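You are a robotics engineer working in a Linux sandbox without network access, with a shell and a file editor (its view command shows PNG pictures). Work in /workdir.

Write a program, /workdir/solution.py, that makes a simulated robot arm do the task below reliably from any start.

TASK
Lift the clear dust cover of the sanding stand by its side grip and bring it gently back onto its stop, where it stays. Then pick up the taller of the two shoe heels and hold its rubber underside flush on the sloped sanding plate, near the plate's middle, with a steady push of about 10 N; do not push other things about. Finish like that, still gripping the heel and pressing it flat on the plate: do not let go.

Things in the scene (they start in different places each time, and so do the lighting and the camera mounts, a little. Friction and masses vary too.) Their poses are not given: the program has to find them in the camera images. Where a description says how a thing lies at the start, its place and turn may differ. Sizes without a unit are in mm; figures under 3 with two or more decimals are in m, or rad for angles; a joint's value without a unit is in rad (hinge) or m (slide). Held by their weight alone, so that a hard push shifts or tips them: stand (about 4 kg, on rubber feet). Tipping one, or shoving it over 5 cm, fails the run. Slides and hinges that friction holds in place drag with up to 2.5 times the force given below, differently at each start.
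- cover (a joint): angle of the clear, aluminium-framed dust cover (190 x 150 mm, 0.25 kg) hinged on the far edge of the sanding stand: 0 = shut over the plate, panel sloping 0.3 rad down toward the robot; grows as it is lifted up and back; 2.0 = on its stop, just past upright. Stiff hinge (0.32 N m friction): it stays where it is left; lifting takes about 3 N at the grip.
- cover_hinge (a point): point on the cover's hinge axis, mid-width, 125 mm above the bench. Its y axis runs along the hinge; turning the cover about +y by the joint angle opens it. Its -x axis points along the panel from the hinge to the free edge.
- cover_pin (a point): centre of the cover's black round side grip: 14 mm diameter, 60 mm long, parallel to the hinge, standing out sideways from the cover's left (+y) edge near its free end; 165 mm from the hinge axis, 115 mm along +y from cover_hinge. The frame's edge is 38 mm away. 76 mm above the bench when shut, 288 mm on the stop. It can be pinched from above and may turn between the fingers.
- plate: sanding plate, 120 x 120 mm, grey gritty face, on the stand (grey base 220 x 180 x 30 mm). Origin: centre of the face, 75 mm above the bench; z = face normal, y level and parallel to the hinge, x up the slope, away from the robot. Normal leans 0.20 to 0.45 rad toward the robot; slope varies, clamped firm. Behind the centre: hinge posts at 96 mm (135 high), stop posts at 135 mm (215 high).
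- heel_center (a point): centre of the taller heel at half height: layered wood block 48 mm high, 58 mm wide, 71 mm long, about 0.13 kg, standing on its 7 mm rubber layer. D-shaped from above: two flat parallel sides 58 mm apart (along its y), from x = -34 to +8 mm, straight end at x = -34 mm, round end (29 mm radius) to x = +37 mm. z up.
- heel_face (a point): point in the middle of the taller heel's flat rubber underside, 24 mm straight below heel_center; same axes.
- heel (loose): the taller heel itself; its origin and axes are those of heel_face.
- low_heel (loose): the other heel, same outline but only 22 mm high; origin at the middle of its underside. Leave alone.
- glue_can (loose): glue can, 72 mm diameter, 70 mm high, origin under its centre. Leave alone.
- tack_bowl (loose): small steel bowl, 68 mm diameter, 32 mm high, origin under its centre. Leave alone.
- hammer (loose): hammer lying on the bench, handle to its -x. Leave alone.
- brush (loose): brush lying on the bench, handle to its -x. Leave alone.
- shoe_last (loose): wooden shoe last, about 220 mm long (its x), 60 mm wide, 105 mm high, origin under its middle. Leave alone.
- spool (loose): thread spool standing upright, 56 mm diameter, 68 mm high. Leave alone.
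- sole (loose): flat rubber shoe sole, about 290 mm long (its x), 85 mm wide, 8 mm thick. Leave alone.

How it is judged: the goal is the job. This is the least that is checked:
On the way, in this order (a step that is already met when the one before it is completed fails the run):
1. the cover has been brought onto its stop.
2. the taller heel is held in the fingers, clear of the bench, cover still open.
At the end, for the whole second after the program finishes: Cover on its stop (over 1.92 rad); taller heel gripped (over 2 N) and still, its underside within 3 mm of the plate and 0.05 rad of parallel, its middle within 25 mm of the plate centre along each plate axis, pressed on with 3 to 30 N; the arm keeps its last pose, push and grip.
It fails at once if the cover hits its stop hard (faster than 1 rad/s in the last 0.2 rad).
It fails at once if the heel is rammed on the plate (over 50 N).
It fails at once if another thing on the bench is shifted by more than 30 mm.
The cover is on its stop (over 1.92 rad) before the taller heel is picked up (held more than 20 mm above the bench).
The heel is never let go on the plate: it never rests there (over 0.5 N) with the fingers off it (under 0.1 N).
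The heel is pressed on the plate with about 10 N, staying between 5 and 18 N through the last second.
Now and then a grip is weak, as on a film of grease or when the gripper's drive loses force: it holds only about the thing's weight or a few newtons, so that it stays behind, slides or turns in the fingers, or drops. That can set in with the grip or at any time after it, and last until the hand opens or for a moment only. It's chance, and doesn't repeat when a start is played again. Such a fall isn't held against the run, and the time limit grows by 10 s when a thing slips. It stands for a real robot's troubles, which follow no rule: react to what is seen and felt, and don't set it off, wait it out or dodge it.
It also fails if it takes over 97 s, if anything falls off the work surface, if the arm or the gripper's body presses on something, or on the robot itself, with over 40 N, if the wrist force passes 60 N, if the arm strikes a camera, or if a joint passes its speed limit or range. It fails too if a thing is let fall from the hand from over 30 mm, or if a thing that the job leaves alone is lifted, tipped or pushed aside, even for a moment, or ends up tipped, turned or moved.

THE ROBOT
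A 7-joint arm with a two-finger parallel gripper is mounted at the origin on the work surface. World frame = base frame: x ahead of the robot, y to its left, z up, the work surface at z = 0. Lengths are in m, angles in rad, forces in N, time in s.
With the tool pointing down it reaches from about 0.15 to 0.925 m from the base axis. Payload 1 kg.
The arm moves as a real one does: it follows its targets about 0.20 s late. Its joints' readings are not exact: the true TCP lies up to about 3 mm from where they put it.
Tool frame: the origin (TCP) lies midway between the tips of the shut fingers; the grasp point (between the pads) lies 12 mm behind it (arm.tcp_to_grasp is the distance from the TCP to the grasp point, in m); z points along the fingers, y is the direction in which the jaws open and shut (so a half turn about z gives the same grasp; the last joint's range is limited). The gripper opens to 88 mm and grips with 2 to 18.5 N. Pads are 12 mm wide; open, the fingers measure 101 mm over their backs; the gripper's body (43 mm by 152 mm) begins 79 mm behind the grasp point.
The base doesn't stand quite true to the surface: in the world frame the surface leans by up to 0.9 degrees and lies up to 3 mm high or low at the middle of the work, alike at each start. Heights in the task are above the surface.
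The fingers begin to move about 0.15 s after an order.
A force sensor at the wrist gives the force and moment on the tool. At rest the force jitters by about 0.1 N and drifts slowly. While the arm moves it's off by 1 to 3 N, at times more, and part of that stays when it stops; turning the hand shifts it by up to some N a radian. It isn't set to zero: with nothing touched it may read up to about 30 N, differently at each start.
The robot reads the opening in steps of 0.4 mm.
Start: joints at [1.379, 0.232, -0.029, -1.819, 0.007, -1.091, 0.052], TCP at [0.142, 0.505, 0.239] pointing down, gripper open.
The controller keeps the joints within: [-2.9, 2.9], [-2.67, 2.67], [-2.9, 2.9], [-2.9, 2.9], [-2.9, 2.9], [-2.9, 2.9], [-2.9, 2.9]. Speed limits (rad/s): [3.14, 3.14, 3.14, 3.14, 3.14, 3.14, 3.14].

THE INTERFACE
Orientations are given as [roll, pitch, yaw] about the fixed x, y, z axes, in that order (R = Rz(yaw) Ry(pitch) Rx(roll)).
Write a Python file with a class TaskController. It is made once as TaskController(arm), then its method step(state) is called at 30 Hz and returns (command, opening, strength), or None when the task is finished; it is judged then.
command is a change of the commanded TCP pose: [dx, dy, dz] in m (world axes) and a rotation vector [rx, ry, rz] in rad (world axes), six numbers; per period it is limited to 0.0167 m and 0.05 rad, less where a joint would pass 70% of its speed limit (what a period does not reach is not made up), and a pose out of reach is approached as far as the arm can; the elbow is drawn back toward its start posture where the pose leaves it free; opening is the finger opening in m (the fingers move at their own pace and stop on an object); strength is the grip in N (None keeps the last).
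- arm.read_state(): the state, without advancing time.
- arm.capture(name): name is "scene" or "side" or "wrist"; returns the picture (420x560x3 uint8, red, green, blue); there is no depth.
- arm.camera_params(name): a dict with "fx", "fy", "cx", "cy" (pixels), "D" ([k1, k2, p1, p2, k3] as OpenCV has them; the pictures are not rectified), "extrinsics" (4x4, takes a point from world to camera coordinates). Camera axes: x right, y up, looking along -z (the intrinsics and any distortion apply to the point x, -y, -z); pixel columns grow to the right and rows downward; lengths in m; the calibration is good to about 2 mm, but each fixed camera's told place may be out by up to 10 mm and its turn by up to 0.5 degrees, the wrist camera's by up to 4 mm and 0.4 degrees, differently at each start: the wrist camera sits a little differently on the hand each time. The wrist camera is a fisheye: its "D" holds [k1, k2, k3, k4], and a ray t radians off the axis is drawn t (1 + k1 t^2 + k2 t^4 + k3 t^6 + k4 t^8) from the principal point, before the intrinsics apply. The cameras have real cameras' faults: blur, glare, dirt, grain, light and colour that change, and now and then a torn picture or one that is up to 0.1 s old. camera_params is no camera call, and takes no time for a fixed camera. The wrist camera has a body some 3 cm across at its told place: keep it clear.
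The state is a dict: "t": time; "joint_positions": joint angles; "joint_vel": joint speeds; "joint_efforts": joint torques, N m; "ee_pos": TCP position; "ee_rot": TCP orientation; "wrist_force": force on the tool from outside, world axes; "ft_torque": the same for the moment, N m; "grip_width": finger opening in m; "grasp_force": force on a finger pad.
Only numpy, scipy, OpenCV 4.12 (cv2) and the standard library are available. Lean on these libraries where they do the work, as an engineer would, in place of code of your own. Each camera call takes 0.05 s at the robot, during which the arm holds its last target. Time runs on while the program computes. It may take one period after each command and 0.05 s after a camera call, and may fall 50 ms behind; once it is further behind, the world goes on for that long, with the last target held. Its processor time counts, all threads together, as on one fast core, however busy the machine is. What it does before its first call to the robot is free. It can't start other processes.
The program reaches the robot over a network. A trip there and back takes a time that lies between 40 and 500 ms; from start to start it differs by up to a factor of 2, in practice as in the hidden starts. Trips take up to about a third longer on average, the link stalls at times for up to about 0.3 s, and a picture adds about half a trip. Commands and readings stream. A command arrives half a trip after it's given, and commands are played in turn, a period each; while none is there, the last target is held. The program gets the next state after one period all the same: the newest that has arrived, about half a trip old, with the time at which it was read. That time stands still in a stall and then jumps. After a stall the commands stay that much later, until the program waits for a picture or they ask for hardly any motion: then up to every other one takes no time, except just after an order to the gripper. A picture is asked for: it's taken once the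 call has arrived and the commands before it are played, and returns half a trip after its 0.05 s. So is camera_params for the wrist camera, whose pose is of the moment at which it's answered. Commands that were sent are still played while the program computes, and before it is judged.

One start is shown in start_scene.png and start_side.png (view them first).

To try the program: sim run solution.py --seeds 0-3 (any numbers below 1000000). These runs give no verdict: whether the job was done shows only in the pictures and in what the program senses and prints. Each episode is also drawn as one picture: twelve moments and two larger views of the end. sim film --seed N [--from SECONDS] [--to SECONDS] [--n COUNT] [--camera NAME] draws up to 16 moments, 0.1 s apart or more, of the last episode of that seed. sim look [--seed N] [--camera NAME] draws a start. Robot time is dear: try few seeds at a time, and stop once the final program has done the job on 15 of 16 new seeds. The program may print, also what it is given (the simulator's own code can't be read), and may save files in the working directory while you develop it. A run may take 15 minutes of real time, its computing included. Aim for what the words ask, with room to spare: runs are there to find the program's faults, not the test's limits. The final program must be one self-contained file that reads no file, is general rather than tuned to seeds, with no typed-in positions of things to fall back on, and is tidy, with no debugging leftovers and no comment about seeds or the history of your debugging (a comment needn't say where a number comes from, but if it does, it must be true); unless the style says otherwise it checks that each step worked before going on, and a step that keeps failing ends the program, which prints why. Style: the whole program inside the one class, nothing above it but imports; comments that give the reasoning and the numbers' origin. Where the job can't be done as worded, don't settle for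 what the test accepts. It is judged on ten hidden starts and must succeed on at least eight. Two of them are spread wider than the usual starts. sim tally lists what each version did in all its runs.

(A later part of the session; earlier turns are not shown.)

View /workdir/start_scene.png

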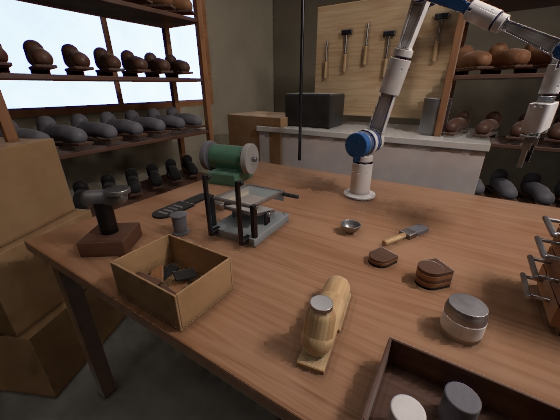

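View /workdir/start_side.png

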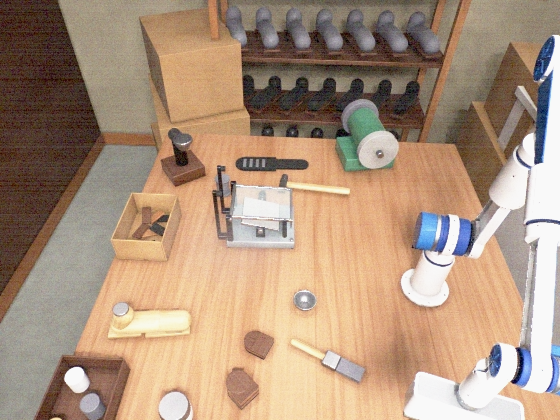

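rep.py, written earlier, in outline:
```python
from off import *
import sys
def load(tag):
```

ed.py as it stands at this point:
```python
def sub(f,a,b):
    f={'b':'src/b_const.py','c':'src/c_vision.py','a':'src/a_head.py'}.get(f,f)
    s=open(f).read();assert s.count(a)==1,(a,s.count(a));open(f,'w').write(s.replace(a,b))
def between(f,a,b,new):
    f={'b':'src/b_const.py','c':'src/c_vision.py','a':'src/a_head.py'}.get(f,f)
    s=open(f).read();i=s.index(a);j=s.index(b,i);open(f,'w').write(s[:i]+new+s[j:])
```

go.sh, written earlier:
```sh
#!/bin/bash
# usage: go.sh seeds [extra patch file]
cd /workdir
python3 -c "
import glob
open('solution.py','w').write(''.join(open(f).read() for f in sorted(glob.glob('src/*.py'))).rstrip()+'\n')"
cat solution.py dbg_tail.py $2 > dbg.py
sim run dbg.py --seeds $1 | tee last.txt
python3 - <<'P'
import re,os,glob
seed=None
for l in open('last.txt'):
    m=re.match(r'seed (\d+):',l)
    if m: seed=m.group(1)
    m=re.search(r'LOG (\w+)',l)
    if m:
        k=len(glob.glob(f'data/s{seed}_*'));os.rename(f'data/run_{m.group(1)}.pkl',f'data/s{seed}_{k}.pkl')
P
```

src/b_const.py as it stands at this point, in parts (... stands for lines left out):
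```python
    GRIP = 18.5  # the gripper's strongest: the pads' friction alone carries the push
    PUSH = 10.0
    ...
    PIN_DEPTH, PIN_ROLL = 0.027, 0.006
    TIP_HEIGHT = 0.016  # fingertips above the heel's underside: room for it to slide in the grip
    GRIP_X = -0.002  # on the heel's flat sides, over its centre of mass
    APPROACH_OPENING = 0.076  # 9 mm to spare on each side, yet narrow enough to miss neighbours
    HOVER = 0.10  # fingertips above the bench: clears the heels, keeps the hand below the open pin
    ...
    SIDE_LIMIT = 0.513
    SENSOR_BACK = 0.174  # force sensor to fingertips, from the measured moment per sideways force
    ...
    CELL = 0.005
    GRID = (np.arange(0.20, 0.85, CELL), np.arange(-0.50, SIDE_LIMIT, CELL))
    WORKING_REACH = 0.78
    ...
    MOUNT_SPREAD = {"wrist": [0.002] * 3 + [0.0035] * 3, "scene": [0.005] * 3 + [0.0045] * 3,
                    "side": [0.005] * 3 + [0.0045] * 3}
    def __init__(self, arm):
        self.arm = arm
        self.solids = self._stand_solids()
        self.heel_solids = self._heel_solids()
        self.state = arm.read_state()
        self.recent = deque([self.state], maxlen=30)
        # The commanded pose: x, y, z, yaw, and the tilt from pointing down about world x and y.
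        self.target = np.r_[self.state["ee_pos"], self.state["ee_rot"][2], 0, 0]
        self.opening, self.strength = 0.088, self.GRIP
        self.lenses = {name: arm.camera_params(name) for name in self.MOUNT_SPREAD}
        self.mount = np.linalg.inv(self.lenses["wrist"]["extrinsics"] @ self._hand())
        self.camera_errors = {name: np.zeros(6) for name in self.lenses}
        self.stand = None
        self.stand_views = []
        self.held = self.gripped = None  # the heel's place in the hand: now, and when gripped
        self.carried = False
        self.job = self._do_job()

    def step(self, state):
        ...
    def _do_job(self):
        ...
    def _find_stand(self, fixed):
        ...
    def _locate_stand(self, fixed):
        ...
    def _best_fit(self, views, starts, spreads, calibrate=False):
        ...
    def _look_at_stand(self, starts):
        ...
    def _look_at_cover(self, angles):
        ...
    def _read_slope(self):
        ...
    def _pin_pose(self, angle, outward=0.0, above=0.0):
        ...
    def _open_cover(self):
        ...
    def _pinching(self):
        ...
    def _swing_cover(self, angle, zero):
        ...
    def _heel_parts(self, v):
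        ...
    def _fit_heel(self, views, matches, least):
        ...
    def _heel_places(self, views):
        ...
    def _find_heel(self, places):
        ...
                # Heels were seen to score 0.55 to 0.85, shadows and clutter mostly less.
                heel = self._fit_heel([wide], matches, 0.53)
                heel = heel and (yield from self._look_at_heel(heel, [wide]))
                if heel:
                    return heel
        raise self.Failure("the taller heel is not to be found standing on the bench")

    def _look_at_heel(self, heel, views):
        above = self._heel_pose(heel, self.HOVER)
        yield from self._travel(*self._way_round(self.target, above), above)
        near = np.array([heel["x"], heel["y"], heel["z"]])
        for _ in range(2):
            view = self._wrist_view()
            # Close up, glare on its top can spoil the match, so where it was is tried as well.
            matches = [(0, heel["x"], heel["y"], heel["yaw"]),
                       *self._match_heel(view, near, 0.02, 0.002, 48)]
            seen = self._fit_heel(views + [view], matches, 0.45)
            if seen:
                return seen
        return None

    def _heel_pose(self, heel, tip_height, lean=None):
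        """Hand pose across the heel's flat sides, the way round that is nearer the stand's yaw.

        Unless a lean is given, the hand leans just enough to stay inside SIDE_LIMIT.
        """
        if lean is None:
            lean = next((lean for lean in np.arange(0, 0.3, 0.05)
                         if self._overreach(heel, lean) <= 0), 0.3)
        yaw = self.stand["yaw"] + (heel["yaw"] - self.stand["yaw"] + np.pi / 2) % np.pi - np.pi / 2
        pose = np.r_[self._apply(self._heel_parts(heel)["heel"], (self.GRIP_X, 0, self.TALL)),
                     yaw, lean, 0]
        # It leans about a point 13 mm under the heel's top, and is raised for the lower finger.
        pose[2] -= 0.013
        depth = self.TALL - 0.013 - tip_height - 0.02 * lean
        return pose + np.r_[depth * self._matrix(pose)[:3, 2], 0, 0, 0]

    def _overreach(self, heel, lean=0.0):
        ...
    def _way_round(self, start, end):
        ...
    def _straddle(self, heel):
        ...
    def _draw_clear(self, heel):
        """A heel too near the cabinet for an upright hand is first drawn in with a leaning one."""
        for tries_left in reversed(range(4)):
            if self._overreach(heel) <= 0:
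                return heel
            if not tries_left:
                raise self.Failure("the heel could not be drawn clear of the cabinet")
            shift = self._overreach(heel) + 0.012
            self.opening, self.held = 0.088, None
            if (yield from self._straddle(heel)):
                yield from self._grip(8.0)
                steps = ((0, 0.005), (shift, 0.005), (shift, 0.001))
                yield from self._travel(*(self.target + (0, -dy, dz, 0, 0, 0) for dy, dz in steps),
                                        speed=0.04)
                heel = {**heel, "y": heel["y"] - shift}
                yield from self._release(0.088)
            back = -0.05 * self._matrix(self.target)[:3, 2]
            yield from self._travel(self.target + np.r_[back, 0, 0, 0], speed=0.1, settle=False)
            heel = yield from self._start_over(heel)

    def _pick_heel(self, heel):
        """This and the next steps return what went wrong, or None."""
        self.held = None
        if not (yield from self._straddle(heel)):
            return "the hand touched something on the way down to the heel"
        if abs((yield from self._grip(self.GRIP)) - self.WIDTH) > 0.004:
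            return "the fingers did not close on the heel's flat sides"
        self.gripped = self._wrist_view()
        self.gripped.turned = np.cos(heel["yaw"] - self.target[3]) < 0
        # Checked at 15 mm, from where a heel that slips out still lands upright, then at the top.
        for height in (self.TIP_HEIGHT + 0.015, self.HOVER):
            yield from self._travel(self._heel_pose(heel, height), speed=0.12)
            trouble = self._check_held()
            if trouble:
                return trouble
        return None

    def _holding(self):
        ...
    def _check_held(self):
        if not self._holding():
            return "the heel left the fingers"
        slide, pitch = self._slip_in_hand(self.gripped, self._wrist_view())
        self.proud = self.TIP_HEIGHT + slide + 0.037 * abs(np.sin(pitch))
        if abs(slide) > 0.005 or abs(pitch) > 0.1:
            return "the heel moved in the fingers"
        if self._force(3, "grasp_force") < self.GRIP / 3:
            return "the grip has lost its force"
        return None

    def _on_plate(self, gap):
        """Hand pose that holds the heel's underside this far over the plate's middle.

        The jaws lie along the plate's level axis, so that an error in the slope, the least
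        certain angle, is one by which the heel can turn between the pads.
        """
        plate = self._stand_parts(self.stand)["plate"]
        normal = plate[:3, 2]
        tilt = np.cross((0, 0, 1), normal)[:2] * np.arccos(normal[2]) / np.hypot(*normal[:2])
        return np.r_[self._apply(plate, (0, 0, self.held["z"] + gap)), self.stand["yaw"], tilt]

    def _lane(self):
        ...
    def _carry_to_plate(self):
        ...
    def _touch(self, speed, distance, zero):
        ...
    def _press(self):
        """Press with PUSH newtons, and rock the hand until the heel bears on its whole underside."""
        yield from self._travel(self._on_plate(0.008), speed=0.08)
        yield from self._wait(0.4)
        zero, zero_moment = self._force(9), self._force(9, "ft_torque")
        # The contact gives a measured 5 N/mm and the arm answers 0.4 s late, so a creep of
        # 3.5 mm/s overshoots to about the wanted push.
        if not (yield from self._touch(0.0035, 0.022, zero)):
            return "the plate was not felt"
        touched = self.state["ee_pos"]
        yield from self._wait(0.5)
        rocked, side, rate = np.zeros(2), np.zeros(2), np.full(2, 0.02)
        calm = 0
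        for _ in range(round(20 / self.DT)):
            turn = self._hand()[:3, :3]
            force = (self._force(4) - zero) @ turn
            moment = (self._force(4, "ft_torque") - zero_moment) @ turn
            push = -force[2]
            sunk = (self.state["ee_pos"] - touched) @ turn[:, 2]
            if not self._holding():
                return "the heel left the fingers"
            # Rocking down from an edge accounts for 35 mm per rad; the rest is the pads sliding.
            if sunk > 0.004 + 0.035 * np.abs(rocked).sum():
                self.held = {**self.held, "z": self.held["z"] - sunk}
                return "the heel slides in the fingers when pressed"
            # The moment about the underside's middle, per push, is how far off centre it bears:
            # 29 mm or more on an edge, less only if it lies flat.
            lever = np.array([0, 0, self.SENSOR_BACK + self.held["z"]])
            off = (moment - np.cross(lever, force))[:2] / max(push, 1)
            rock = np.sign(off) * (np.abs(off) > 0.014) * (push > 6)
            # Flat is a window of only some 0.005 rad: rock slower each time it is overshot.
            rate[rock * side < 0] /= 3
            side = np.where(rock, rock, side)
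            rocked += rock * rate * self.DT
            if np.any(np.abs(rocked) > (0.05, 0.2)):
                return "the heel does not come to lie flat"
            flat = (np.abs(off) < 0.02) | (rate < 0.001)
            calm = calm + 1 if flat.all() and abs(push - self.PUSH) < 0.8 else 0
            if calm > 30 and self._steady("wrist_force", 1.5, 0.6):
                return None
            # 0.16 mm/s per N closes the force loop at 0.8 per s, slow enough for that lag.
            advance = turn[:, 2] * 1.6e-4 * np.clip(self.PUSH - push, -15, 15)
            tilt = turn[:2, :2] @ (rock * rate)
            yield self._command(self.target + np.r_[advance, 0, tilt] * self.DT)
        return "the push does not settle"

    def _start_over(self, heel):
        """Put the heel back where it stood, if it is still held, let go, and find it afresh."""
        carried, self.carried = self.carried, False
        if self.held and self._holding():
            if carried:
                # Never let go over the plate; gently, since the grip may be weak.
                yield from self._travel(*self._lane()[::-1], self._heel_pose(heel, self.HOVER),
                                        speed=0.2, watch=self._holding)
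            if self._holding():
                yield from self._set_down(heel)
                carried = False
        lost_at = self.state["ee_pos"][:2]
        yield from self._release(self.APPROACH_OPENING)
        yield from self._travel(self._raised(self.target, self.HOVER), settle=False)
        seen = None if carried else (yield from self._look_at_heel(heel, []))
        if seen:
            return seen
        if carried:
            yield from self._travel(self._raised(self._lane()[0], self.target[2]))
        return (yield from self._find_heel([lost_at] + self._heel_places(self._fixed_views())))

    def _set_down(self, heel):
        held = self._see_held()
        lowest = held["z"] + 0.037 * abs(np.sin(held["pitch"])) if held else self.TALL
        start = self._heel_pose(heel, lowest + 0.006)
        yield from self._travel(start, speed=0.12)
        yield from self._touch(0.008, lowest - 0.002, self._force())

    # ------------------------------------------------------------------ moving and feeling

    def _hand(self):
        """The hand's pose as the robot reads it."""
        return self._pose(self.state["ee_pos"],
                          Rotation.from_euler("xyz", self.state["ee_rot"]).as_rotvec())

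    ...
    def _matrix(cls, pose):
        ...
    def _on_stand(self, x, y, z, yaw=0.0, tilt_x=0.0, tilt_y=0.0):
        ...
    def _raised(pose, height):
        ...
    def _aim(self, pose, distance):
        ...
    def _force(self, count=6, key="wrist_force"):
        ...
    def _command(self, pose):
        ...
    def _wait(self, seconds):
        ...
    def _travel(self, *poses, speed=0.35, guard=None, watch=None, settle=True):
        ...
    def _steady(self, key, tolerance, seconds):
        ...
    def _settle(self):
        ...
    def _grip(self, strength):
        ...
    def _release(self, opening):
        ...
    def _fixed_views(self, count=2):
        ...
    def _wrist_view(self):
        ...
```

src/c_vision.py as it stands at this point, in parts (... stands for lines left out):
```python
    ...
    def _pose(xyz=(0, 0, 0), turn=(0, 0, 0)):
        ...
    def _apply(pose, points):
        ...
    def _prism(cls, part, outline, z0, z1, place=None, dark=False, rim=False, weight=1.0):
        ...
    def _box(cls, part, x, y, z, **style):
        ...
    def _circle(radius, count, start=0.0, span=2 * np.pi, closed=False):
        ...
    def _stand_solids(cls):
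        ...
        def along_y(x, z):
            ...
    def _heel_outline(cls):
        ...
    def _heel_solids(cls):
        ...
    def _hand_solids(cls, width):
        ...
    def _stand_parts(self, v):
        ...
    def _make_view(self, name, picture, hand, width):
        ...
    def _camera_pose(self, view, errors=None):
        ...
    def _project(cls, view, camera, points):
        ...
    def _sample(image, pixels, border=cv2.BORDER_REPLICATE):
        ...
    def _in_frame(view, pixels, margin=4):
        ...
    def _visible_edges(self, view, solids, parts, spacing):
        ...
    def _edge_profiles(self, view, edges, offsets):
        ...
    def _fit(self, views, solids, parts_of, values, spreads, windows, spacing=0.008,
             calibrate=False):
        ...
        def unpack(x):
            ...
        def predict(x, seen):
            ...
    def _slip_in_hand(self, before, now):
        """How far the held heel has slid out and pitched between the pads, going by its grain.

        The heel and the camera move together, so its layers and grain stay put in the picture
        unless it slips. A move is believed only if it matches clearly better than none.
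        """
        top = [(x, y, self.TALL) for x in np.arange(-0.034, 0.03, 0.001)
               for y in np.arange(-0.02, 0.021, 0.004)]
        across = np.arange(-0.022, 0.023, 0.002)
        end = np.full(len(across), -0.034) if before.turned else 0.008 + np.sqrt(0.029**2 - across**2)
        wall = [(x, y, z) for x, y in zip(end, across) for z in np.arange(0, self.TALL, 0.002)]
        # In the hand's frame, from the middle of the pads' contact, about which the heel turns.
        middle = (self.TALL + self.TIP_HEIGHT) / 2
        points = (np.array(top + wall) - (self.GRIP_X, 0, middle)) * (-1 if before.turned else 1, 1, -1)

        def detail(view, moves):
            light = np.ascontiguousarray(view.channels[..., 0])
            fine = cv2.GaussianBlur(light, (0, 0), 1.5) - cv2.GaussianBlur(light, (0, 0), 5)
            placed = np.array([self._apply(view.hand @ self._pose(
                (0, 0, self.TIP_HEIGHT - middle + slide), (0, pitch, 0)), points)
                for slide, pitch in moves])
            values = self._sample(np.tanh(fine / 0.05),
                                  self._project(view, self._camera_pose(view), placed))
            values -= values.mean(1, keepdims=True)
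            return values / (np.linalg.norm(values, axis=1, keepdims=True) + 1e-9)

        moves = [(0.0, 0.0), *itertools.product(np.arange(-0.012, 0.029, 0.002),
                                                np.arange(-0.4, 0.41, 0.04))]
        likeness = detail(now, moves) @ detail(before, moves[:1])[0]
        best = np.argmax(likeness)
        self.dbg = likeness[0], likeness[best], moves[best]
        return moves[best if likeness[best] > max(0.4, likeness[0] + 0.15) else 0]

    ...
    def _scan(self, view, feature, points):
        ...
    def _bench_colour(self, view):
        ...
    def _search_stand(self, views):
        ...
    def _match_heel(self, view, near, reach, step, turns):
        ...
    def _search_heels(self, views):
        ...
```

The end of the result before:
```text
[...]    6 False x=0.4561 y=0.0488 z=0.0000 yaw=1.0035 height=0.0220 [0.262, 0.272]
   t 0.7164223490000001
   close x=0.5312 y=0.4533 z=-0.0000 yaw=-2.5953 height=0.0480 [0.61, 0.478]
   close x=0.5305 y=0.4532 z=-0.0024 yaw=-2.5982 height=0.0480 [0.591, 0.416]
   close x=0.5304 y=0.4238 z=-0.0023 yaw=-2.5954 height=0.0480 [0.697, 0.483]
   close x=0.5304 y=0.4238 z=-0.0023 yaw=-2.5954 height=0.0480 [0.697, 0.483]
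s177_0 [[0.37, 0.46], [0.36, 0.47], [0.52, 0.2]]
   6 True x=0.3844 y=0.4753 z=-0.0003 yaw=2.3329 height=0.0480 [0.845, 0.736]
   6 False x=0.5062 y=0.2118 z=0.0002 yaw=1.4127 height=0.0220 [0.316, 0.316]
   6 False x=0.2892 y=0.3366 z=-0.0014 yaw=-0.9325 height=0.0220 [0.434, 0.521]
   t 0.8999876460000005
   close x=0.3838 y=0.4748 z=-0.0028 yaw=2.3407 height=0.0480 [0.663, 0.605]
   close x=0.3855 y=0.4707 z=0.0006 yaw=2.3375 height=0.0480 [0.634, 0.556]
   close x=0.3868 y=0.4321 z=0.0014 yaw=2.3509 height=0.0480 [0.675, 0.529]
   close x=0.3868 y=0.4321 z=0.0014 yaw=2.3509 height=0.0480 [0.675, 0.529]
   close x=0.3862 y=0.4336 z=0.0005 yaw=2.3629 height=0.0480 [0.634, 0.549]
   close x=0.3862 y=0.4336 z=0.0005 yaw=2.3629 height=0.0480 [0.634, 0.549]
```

```bash
cd /workdir; cat > t7.py <<'E'
from rep import *
c,V,d=load('s122_0');c.camera_errors=d['F'][-1]['err']
fit=c._fit;log=[]
def F(*a,**k):
    r=fit(*a,**k);log.append(r);return r
c._fit=F;ims=[]
for vs in ([6,7],[6,8],[7],[8],[16],[17],[10]):
  for dx,dy in ((0,0),(.003,-.004)):
    log.clear();m=[(0,.3932+dx,.4516+dy,-1.475)]+c._match_heel(V[vs[-1]],np.array([.3932,.4516,0]),.02,.002,48);h=c._fit_heel([V[i] for i in vs],m,.45)
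    print(vs,fmt(h or {}),[round(float(r[1]['heel']),2) for r in log])
  ims.append(draw(c,V[vs[-1]],c.heel_solids,c._heel_parts(log[0][0]),4,.004)[480:1280,680:1400])
cv2.imwrite('o0.png',mont(ims[2:],3))
E
python3 t7.py
```

View /workdir/o0.png

```text
[6, 7] x=0.3921 y=0.4513 z=-0.0045 yaw=-1.4706 height=0.0480 [0.54, 0.41, 0.38, 0.36, 0.17, 0.16, 0.22, 0.21, 0.24, 0.3]
[6, 7] x=0.3921 y=0.4513 z=-0.0046 yaw=-1.4721 height=0.0480 [0.54, 0.41, 0.38, 0.36, 0.17, 0.16, 0.22, 0.21, 0.24, 0.3]
[6, 8] x=0.3921 y=0.4513 z=-0.0047 yaw=-1.4717 height=0.0480 [0.52, 0.39, 0.25, 0.29, 0.37, 0.33, 0.23, 0.22, 0.28, 0.24]
[6, 8] x=0.3921 y=0.4513 z=-0.0046 yaw=-1.4717 height=0.0480 [0.52, 0.39, 0.25, 0.29, 0.37, 0.33, 0.23, 0.22, 0.28, 0.24]
[7] x=0.3919 y=0.4510 z=-0.0039 yaw=-1.4581 height=0.0480 [0.5, 0.35, 0.28, 0.24, 0.14, 0.14, 0.17, 0.19, 0.22, 0.32]
[7] x=0.3919 y=0.4510 z=-0.0039 yaw=-1.4580 height=0.0480 [0.5, 0.33, 0.28, 0.24, 0.14, 0.14, 0.17, 0.19, 0.22, 0.32]
[8] x=0.3919 y=0.4510 z=-0.0040 yaw=-1.4592 height=0.0480 [0.46, 0.32, 0.2, 0.3, 0.27, 0.26, 0.17, 0.19, 0.2, 0.17]
[8] x=0.3919 y=0.4510 z=-0.0040 yaw=-1.4581 height=0.0480 [0.47, 0.3, 0.2, 0.3, 0.27, 0.26, 0.17, 0.19, 0.2, 0.17]
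[16] x=0.3927 y=0.4521 z=-0.0048 yaw=-1.4484 height=0.0480 [0.49, 0.34, 0.24, 0.27, 0.12, 0.13, 0.16, 0.16, 0.28, 0.25]
[16] x=0.3927 y=0.4520 z=-0.0048 yaw=-1.4479 height=0.0480 [0.49, 0.35, 0.24, 0.27, 0.12, 0.13, 0.16, 0.16, 0.28, 0.25]
[17] x=0.3923 y=0.4514 z=-0.0040 yaw=-1.4517 height=0.0480 [0.67, 0.5, 0.42, 0.32, 0.38, 0.28, 0.41, 0.35, 0.29, 0.47]
[17] x=0.3923 y=0.4514 z=-0.0040 yaw=-1.4513 height=0.0480 [0.68, 0.45, 0.42, 0.32, 0.38, 0.28, 0.41, 0.35, 0.29, 0.47]
[10] x=0.3916 y=0.4512 z=-0.0036 yaw=-1.4656 height=0.0480 [0.71, 0.53, 0.39, 0.33, 0.25, 0.3, 0.41, 0.35, 0.29, 0.35]
[10] x=0.3916 y=0.4512 z=-0.0036 yaw=-1.4654 height=0.0480 [0.71, 0.52, 0.39, 0.33, 0.25, 0.3, 0.41, 0.35, 0.29, 0.35]
```

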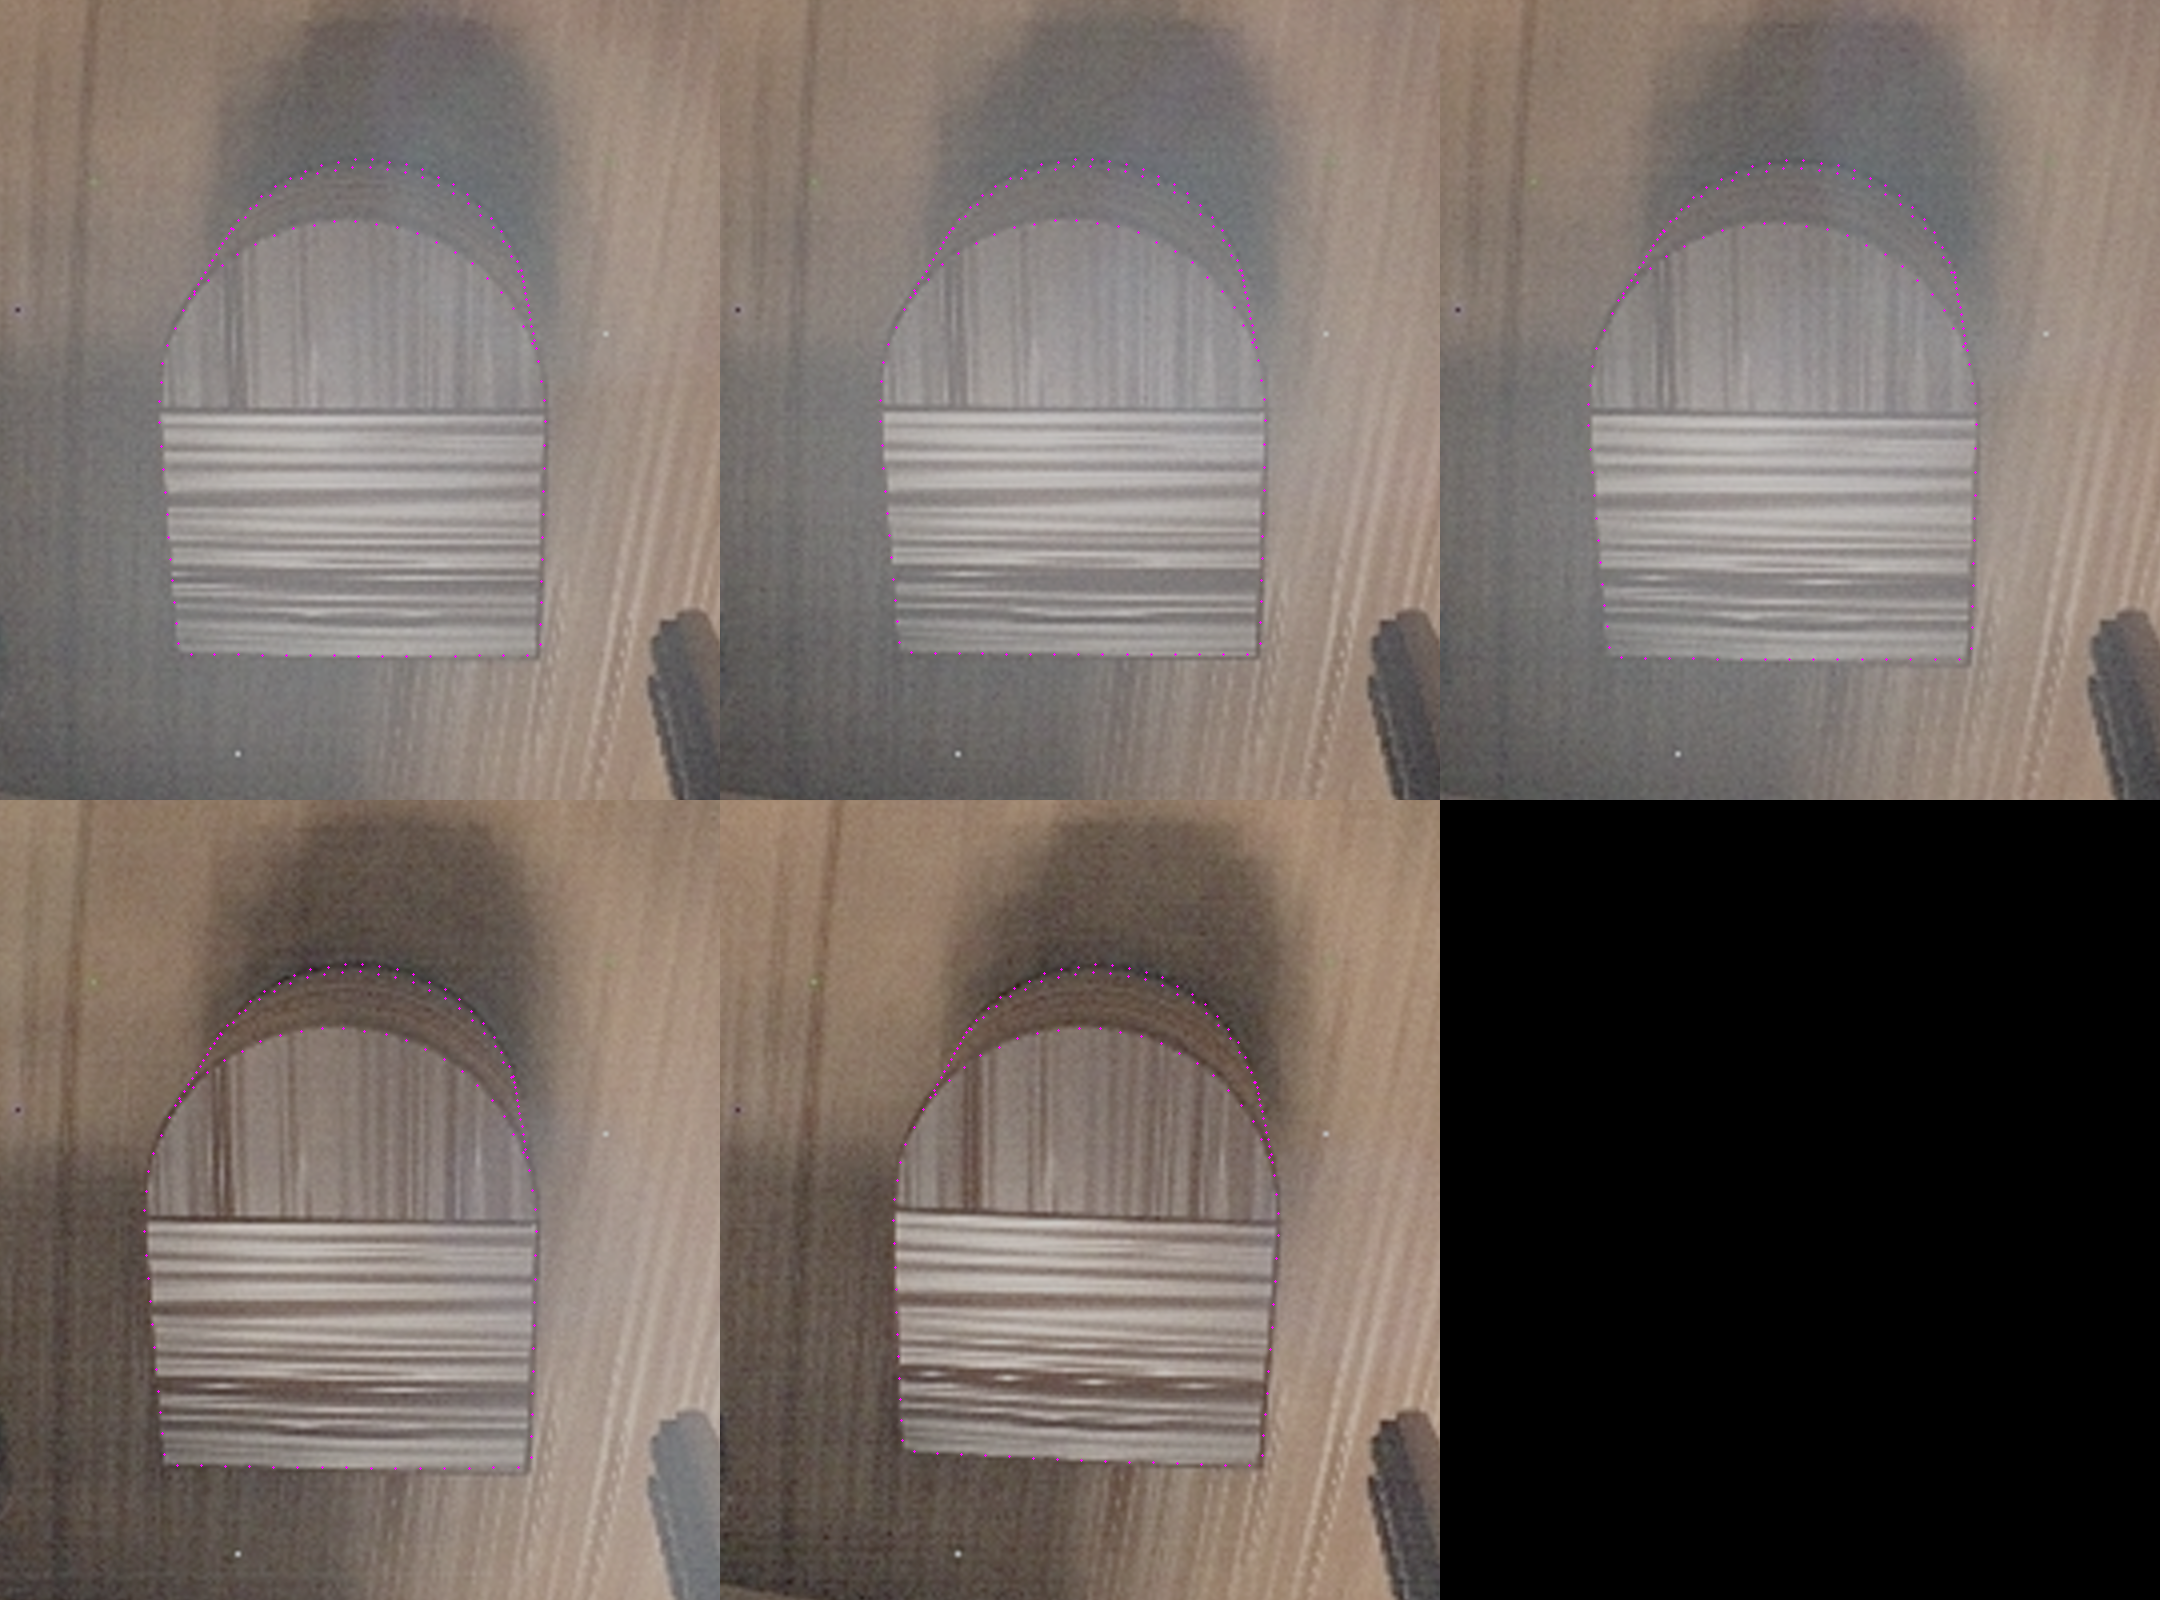

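```bash
cd /workdir; python3 - <<'E'
from ed import *
between('b','    def _look_at_heel','    def _heel_pose','''    def _look_at_heel(self, heel, views):
        """Refine a heel's place from just above it; a second height shifts any glare."""
        near = np.array([heel["x"], heel["y"], heel["z"]])
        for height in (self.HOVER, self.HOVER - 0.02):
            above = self._heel_pose(heel, height)
            yield from self._travel(*self._way_round(self.target, above), above)
            view = self._wrist_view()
            # Glare on its top can spoil the match, so where it was last seen is tried as well.
            matches = [(0, heel["x"], heel["y"], heel["yaw"]),
                       *self._match_heel(view, near, 0.02, 0.002, 48)]
            seen = self._fit_heel(views + [view], matches, 0.43)
            if seen:
                return seen
        return None

''')
sub('c','np.arange(-0.4, 0.41, 0.04)','np.arange(-0.48, 0.49, 0.04)')
sub('c','        self.dbg = likeness[0], likeness[best], moves[best]\n','')
sub('b','''        self.held = self.gripped = None  # the heel's place in the hand: now, and when gripped
        self.carried = False
''','''        self.gripped = None  # the wrist view of the heel as it was gripped
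        self.carried = False  # whether the hand has left the heel's place with it
''')
sub('b','self.opening, self.held = 0.088, None','self.opening = 0.088')
sub('b','''        self.held = None
        if not (yield from self._straddle''','''        if not (yield from self._straddle''')
sub('b','''        self.proud = self.TIP_HEIGHT + slide + 0.037 * abs(np.sin(pitch))
''','')
sub('b','self._apply(plate, (0, 0, self.held["z"] + gap))','self._apply(plate, (0, 0, self.TIP_HEIGHT + gap))')
sub('b','''        yield from self._travel(self._on_plate(0.008), speed=0.08)
''','''        # 12 mm covers the errors of the grip's depth, the plate's height and its slope together.
        if not (yield from self._travel(self._on_plate(0.012), speed=0.04, guard=5)):
            return "the heel met the plate too early"
''')
sub('b','self._touch(0.0035, 0.022, zero)','self._touch(0.0035, 0.021, zero)')
sub('b','''            # Rocking down from an edge accounts for 35 mm per rad; the rest is the pads sliding.
            if sunk > 0.004 + 0.035 * np.abs(rocked).sum():
                self.held = {**self.held, "z": self.held["z"] - sunk}
''','''            # Tipping down from an edge lowers the hand by a few mm; more is the pads sliding.
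            if sunk > 0.005 + 0.02 * np.abs(rocked).sum():
''')
sub('b','self.SENSOR_BACK + self.held["z"]','self.SENSOR_BACK + self.TIP_HEIGHT')
sub('b','np.full(2, 0.02)','np.array([0.015, 0.03])')
between('b','    def _start_over','    # ------------------------------------------------------------------ moving','''    def _start_over(self, heel):
        """Put the heel back where it stood, if it is still held, let go, and find it afresh."""
        if self.carried and self._holding():
            # Never let go over the plate. The way back is slower, since the grip may be weak.
            yield from self._travel(*self._lane()[::-1], self._heel_pose(heel, self.HOVER),
                                    speed=0.2, watch=self._holding)
            self.carried = not self._holding()
        if self.gripped and self._holding():
            yield from self._set_down(heel)
        dropped, dropped_at = self.carried, self.state["ee_pos"][:2]
        self.gripped, self.carried = None, False
        yield from self._release(self.APPROACH_OPENING)
        yield from self._travel(self._raised(self.target, self.HOVER), settle=False)
        if dropped:
            yield from self._travel(self._raised(self._lane()[0], self.target[2]))
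        seen = None if dropped else (yield from self._look_at_heel(heel, []))
        return seen or (yield from self._find_heel([dropped_at]
                                                   + self._heel_places(self._fixed_views())))

    def _set_down(self, heel):
        slide, pitch = self._slip_in_hand(self.gripped, self._wrist_view())
        lowest = self.TIP_HEIGHT + slide + 0.037 * abs(np.sin(pitch))
        yield from self._travel(self._heel_pose(heel, lowest + 0.006), speed=0.12)
        yield from self._touch(0.008, 0.01, self._force())

''')
sub('summ.py',"(f\"h{","(f\"h{")
s=open('dbg_tail.py').read()
s+='''    def _slip_in_hand(s,a,b):
        r=super()._slip_in_hand(a,b)
        if any(r): print('slip',round(s.state['t'],1),np.array(r),'gf',round(s.state['grasp_force'],1))
        return r
'''
open('dbg_tail.py','w').write(s)
E
grep -n "held\b" src/b_const.py; ./go.sh 122,177,4,5,6,7; python3 summ.py s122_1 s177_1 s4_0 s5_0 s6_0 s7_0
```

```text
3:    # The turning pin rolls toward the fingertips, by a measured 6 mm per rad, so it is held deep.
314:            trouble = self._check_held()
322:    def _check_held(self):
352:        return self._check_held()
411:        """Put the heel back where it stood, if it is still held, let go, and find it afresh."""
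seed 122: ran (56.33 s, 2.74 s of it while the program computed)
  peaks (forces smoothed over 0.04 s; joint_speed as a share of its limit): {'wrist_N': 16.72, 'joint_speed': 0.46}
  printed:
    Done: cover on its stop, heel pressed flush on the plate.
    LOG fa4f4f
seed 177: ran (61.19 s, 3.04 s of it while the program computed)
  peaks (forces smoothed over 0.04 s; joint_speed as a share of its limit): {'wrist_N': 14.79, 'joint_speed': 0.66}
  printed:
    Done: cover on its stop, heel pressed flush on the plate.
    LOG 2d04f2
seed 4: ran (53.09 s, 2.88 s of it while the program computed)
  peaks (forces smoothed over 0.04 s; joint_speed as a share of its limit): {'wrist_N': 14.32, 'joint_speed': 0.43}
  printed:
    Done: cover on its stop, heel pressed flush on the plate.
    LOG a95fb9
seed 5: ran (46.43 s, 2.52 s of it while the program computed)
  peaks (forces smoothed over 0.04 s; joint_speed as a share of its limit): {'wrist_N': 12.57, 'joint_speed': 0.34}
  printed:
    Done: cover on its stop, heel pressed flush on the plate.
    LOG d8ca0b
seed 6: ran (57.5 s, 3.03 s of it while the program computed)
  peaks (forces smoothed over 0.04 s; joint_speed as a share of its limit): {'wrist_N': 13.18, 'joint_speed': 0.4}
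  printed:
    Done: cover on its stop, heel pressed flush on the plate.
    LOG f9ea31
seed 7: ran (49.33 s, 2.55 s of it while the program computed)
  peaks (forces smoothed over 0.04 s; joint_speed as a share of its limit): {'wrist_N': 20.03, 'joint_speed': 0.35}
  printed:
    Done: cover on its stop, heel pressed flush on the plate.
    LOG 4ba982
seed 4 drawn, picture: /workdir/pics/film_31_4.png
seed 5 drawn, picture: /workdir/pics/film_31_5.png
seed 6 drawn, picture: /workdir/pics/film_31_6.png
seed 7 drawn, picture: /workdir/pics/film_31_7.png
seed 122 drawn, picture: /workdir/pics/film_31_122.png
seed 177 drawn, picture: /workdir/pics/film_31_177.png
6 run
s122_1 T=54.9 stand [ 0.5969 -0.1054 -0.0039 -0.117   0.0062  0.0067  0.3914  2.0043]
   fits a0.153 s0.383 0.75/0.78/0.42 | a0.151 s0.397 0.76/0.78/0.43 | mount [ 0.9  1.8  0.8 -2.2  1.6 10.4]
   heel h22z1(0.523,0.176):0.72 h48z0(0.395,0.430):0.60 h48z-1(0.393,0.451):0.71 h48z-5(0.392,0.451):0.72 h48z-5(0.392,0.451):0.71
   swing max 7.8 stop 10.1 end cmd angle 1.999   press 9.0s peak 17.6 F [ -2.6  -0.7 -10.1] off mm [12.  8.] tool axis in plate [-0.0095  0.0011] face [ 0.4 -0.1 -1.9] gf 18.5
s177_1 T=59.8 stand [ 0.4651 -0.2988 -0.0011  0.0177 -0.0003  0.0093  0.3988  2.0031]
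   fits a0.052 s0.383 0.74/0.60/0.29 | a0.052 s0.398 0.75/0.59/0.28 | mount [-0.3 -1.  -0.1  2.   5.  12.9]
   heel h48z-2(0.383,0.475):0.84 h48z0(0.364,0.461):0.36 h48z-3(0.384,0.475):0.74 h48z-1(0.385,0.434):0.64
   swing max 8.4 stop 9.8 end cmd angle 2.009   press 2.8s peak 15.7 F [ -0.3  -1.9 -10. ] off mm [-12.   7.] tool axis in plate [-0.0043  0.0029] face [ 0.2  0.2 -0.1] gf 18.4
s4_0 T=51.6 stand [ 0.5519 -0.1014 -0.0027 -0.1632  0.007   0.0074  0.3344  2.0015]
   fits a0.117 s0.334 0.76/0.79/0.50 | a0.114 s0.344 0.77/0.80/0.51 | mount [ 0.9 -0.6  1.7  0.6  0.2  5.9]
   heel h48z-1(0.466,0.296):0.81 h48z-4(0.464,0.294):0.77
   swing max 8.7 stop 11.7 end cmd angle 2.005   press 6.5s peak 16.1 F [  0.   0. -10.] off mm [-4.  6.] tool axis in plate [-0.0207  0.0091] face [ 0.3 -0.3 -1.4] gf 18.5
s5_0 T=45.0 stand [ 0.5491 -0.0192 -0.0027 -0.0826  0.003   0.0057  0.2     2.0054]
   fits a0.118 s0.193 0.77/0.71/0.46 | a0.116 s0.182 0.78/0.73/0.46 | mount [ 0.1 -1.5 -0.5 -2.6  1.4 11.2]
   heel h48z-1(0.503,0.181):0.78 h48z-3(0.502,0.181):0.74
   swing max 9.6 stop 9.8 end cmd angle 2.004   press 3.1s peak 13.3 F [ -1.3  -0.8 -10.1] off mm [-15.  -9.] tool axis in plate [-0.0237  0.0008] face [ 1.9 -0.1  0.7] gf 18.5
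s6_0 T=56.1 stand [ 0.5473 -0.1989 -0.0016 -0.049   0.0027  0.0091  0.4388  2.0006]
   fits a0.192 s0.432 0.71/0.70/0.36 | a0.189 s0.446 0.72/0.71/0.37 | mount [-0.7  2.1 -2.7 -0.9  1.7  5.9]
   heel h22z1(0.550,0.201):0.72 h48z0(0.415,0.449):0.79 h48z-0(0.413,0.447):0.71 h48z-0(0.414,0.423):0.65
   swing max 7.1 stop 9.8 end cmd angle 2.007   press 2.7s peak 14.8 F [ -1.5  -0.5 -10.1] off mm [-9. -2.] tool axis in plate [-0.0209  0.0057] face [ 1.6 -1.2  1. ] gf 18.5
s7_0 T=47.9 stand [ 0.4804 -0.0359 -0.0008 -0.1053  0.0035  0.0063  0.2628  2.0014]
   fits a0.266 s0.271 0.78/0.78/0.59 | a0.265 s0.266 0.79/0.78/0.58 | mount [ 1.6  1.7 -0.7  0.2  1.4  7.4]
   heel h48z-0(0.395,0.367):0.86 h48z0(0.396,0.367):0.84
   swing max 8.9 stop 11.0 end cmd angle 2.012   press 3.7s peak 20.6 F [ -2.1  -1.2 -10.1] off mm [-13.   3.] tool axis in plate [-0.0122  0.0051] face [ 0.9 -0.1  1. ] gf 18.5
```

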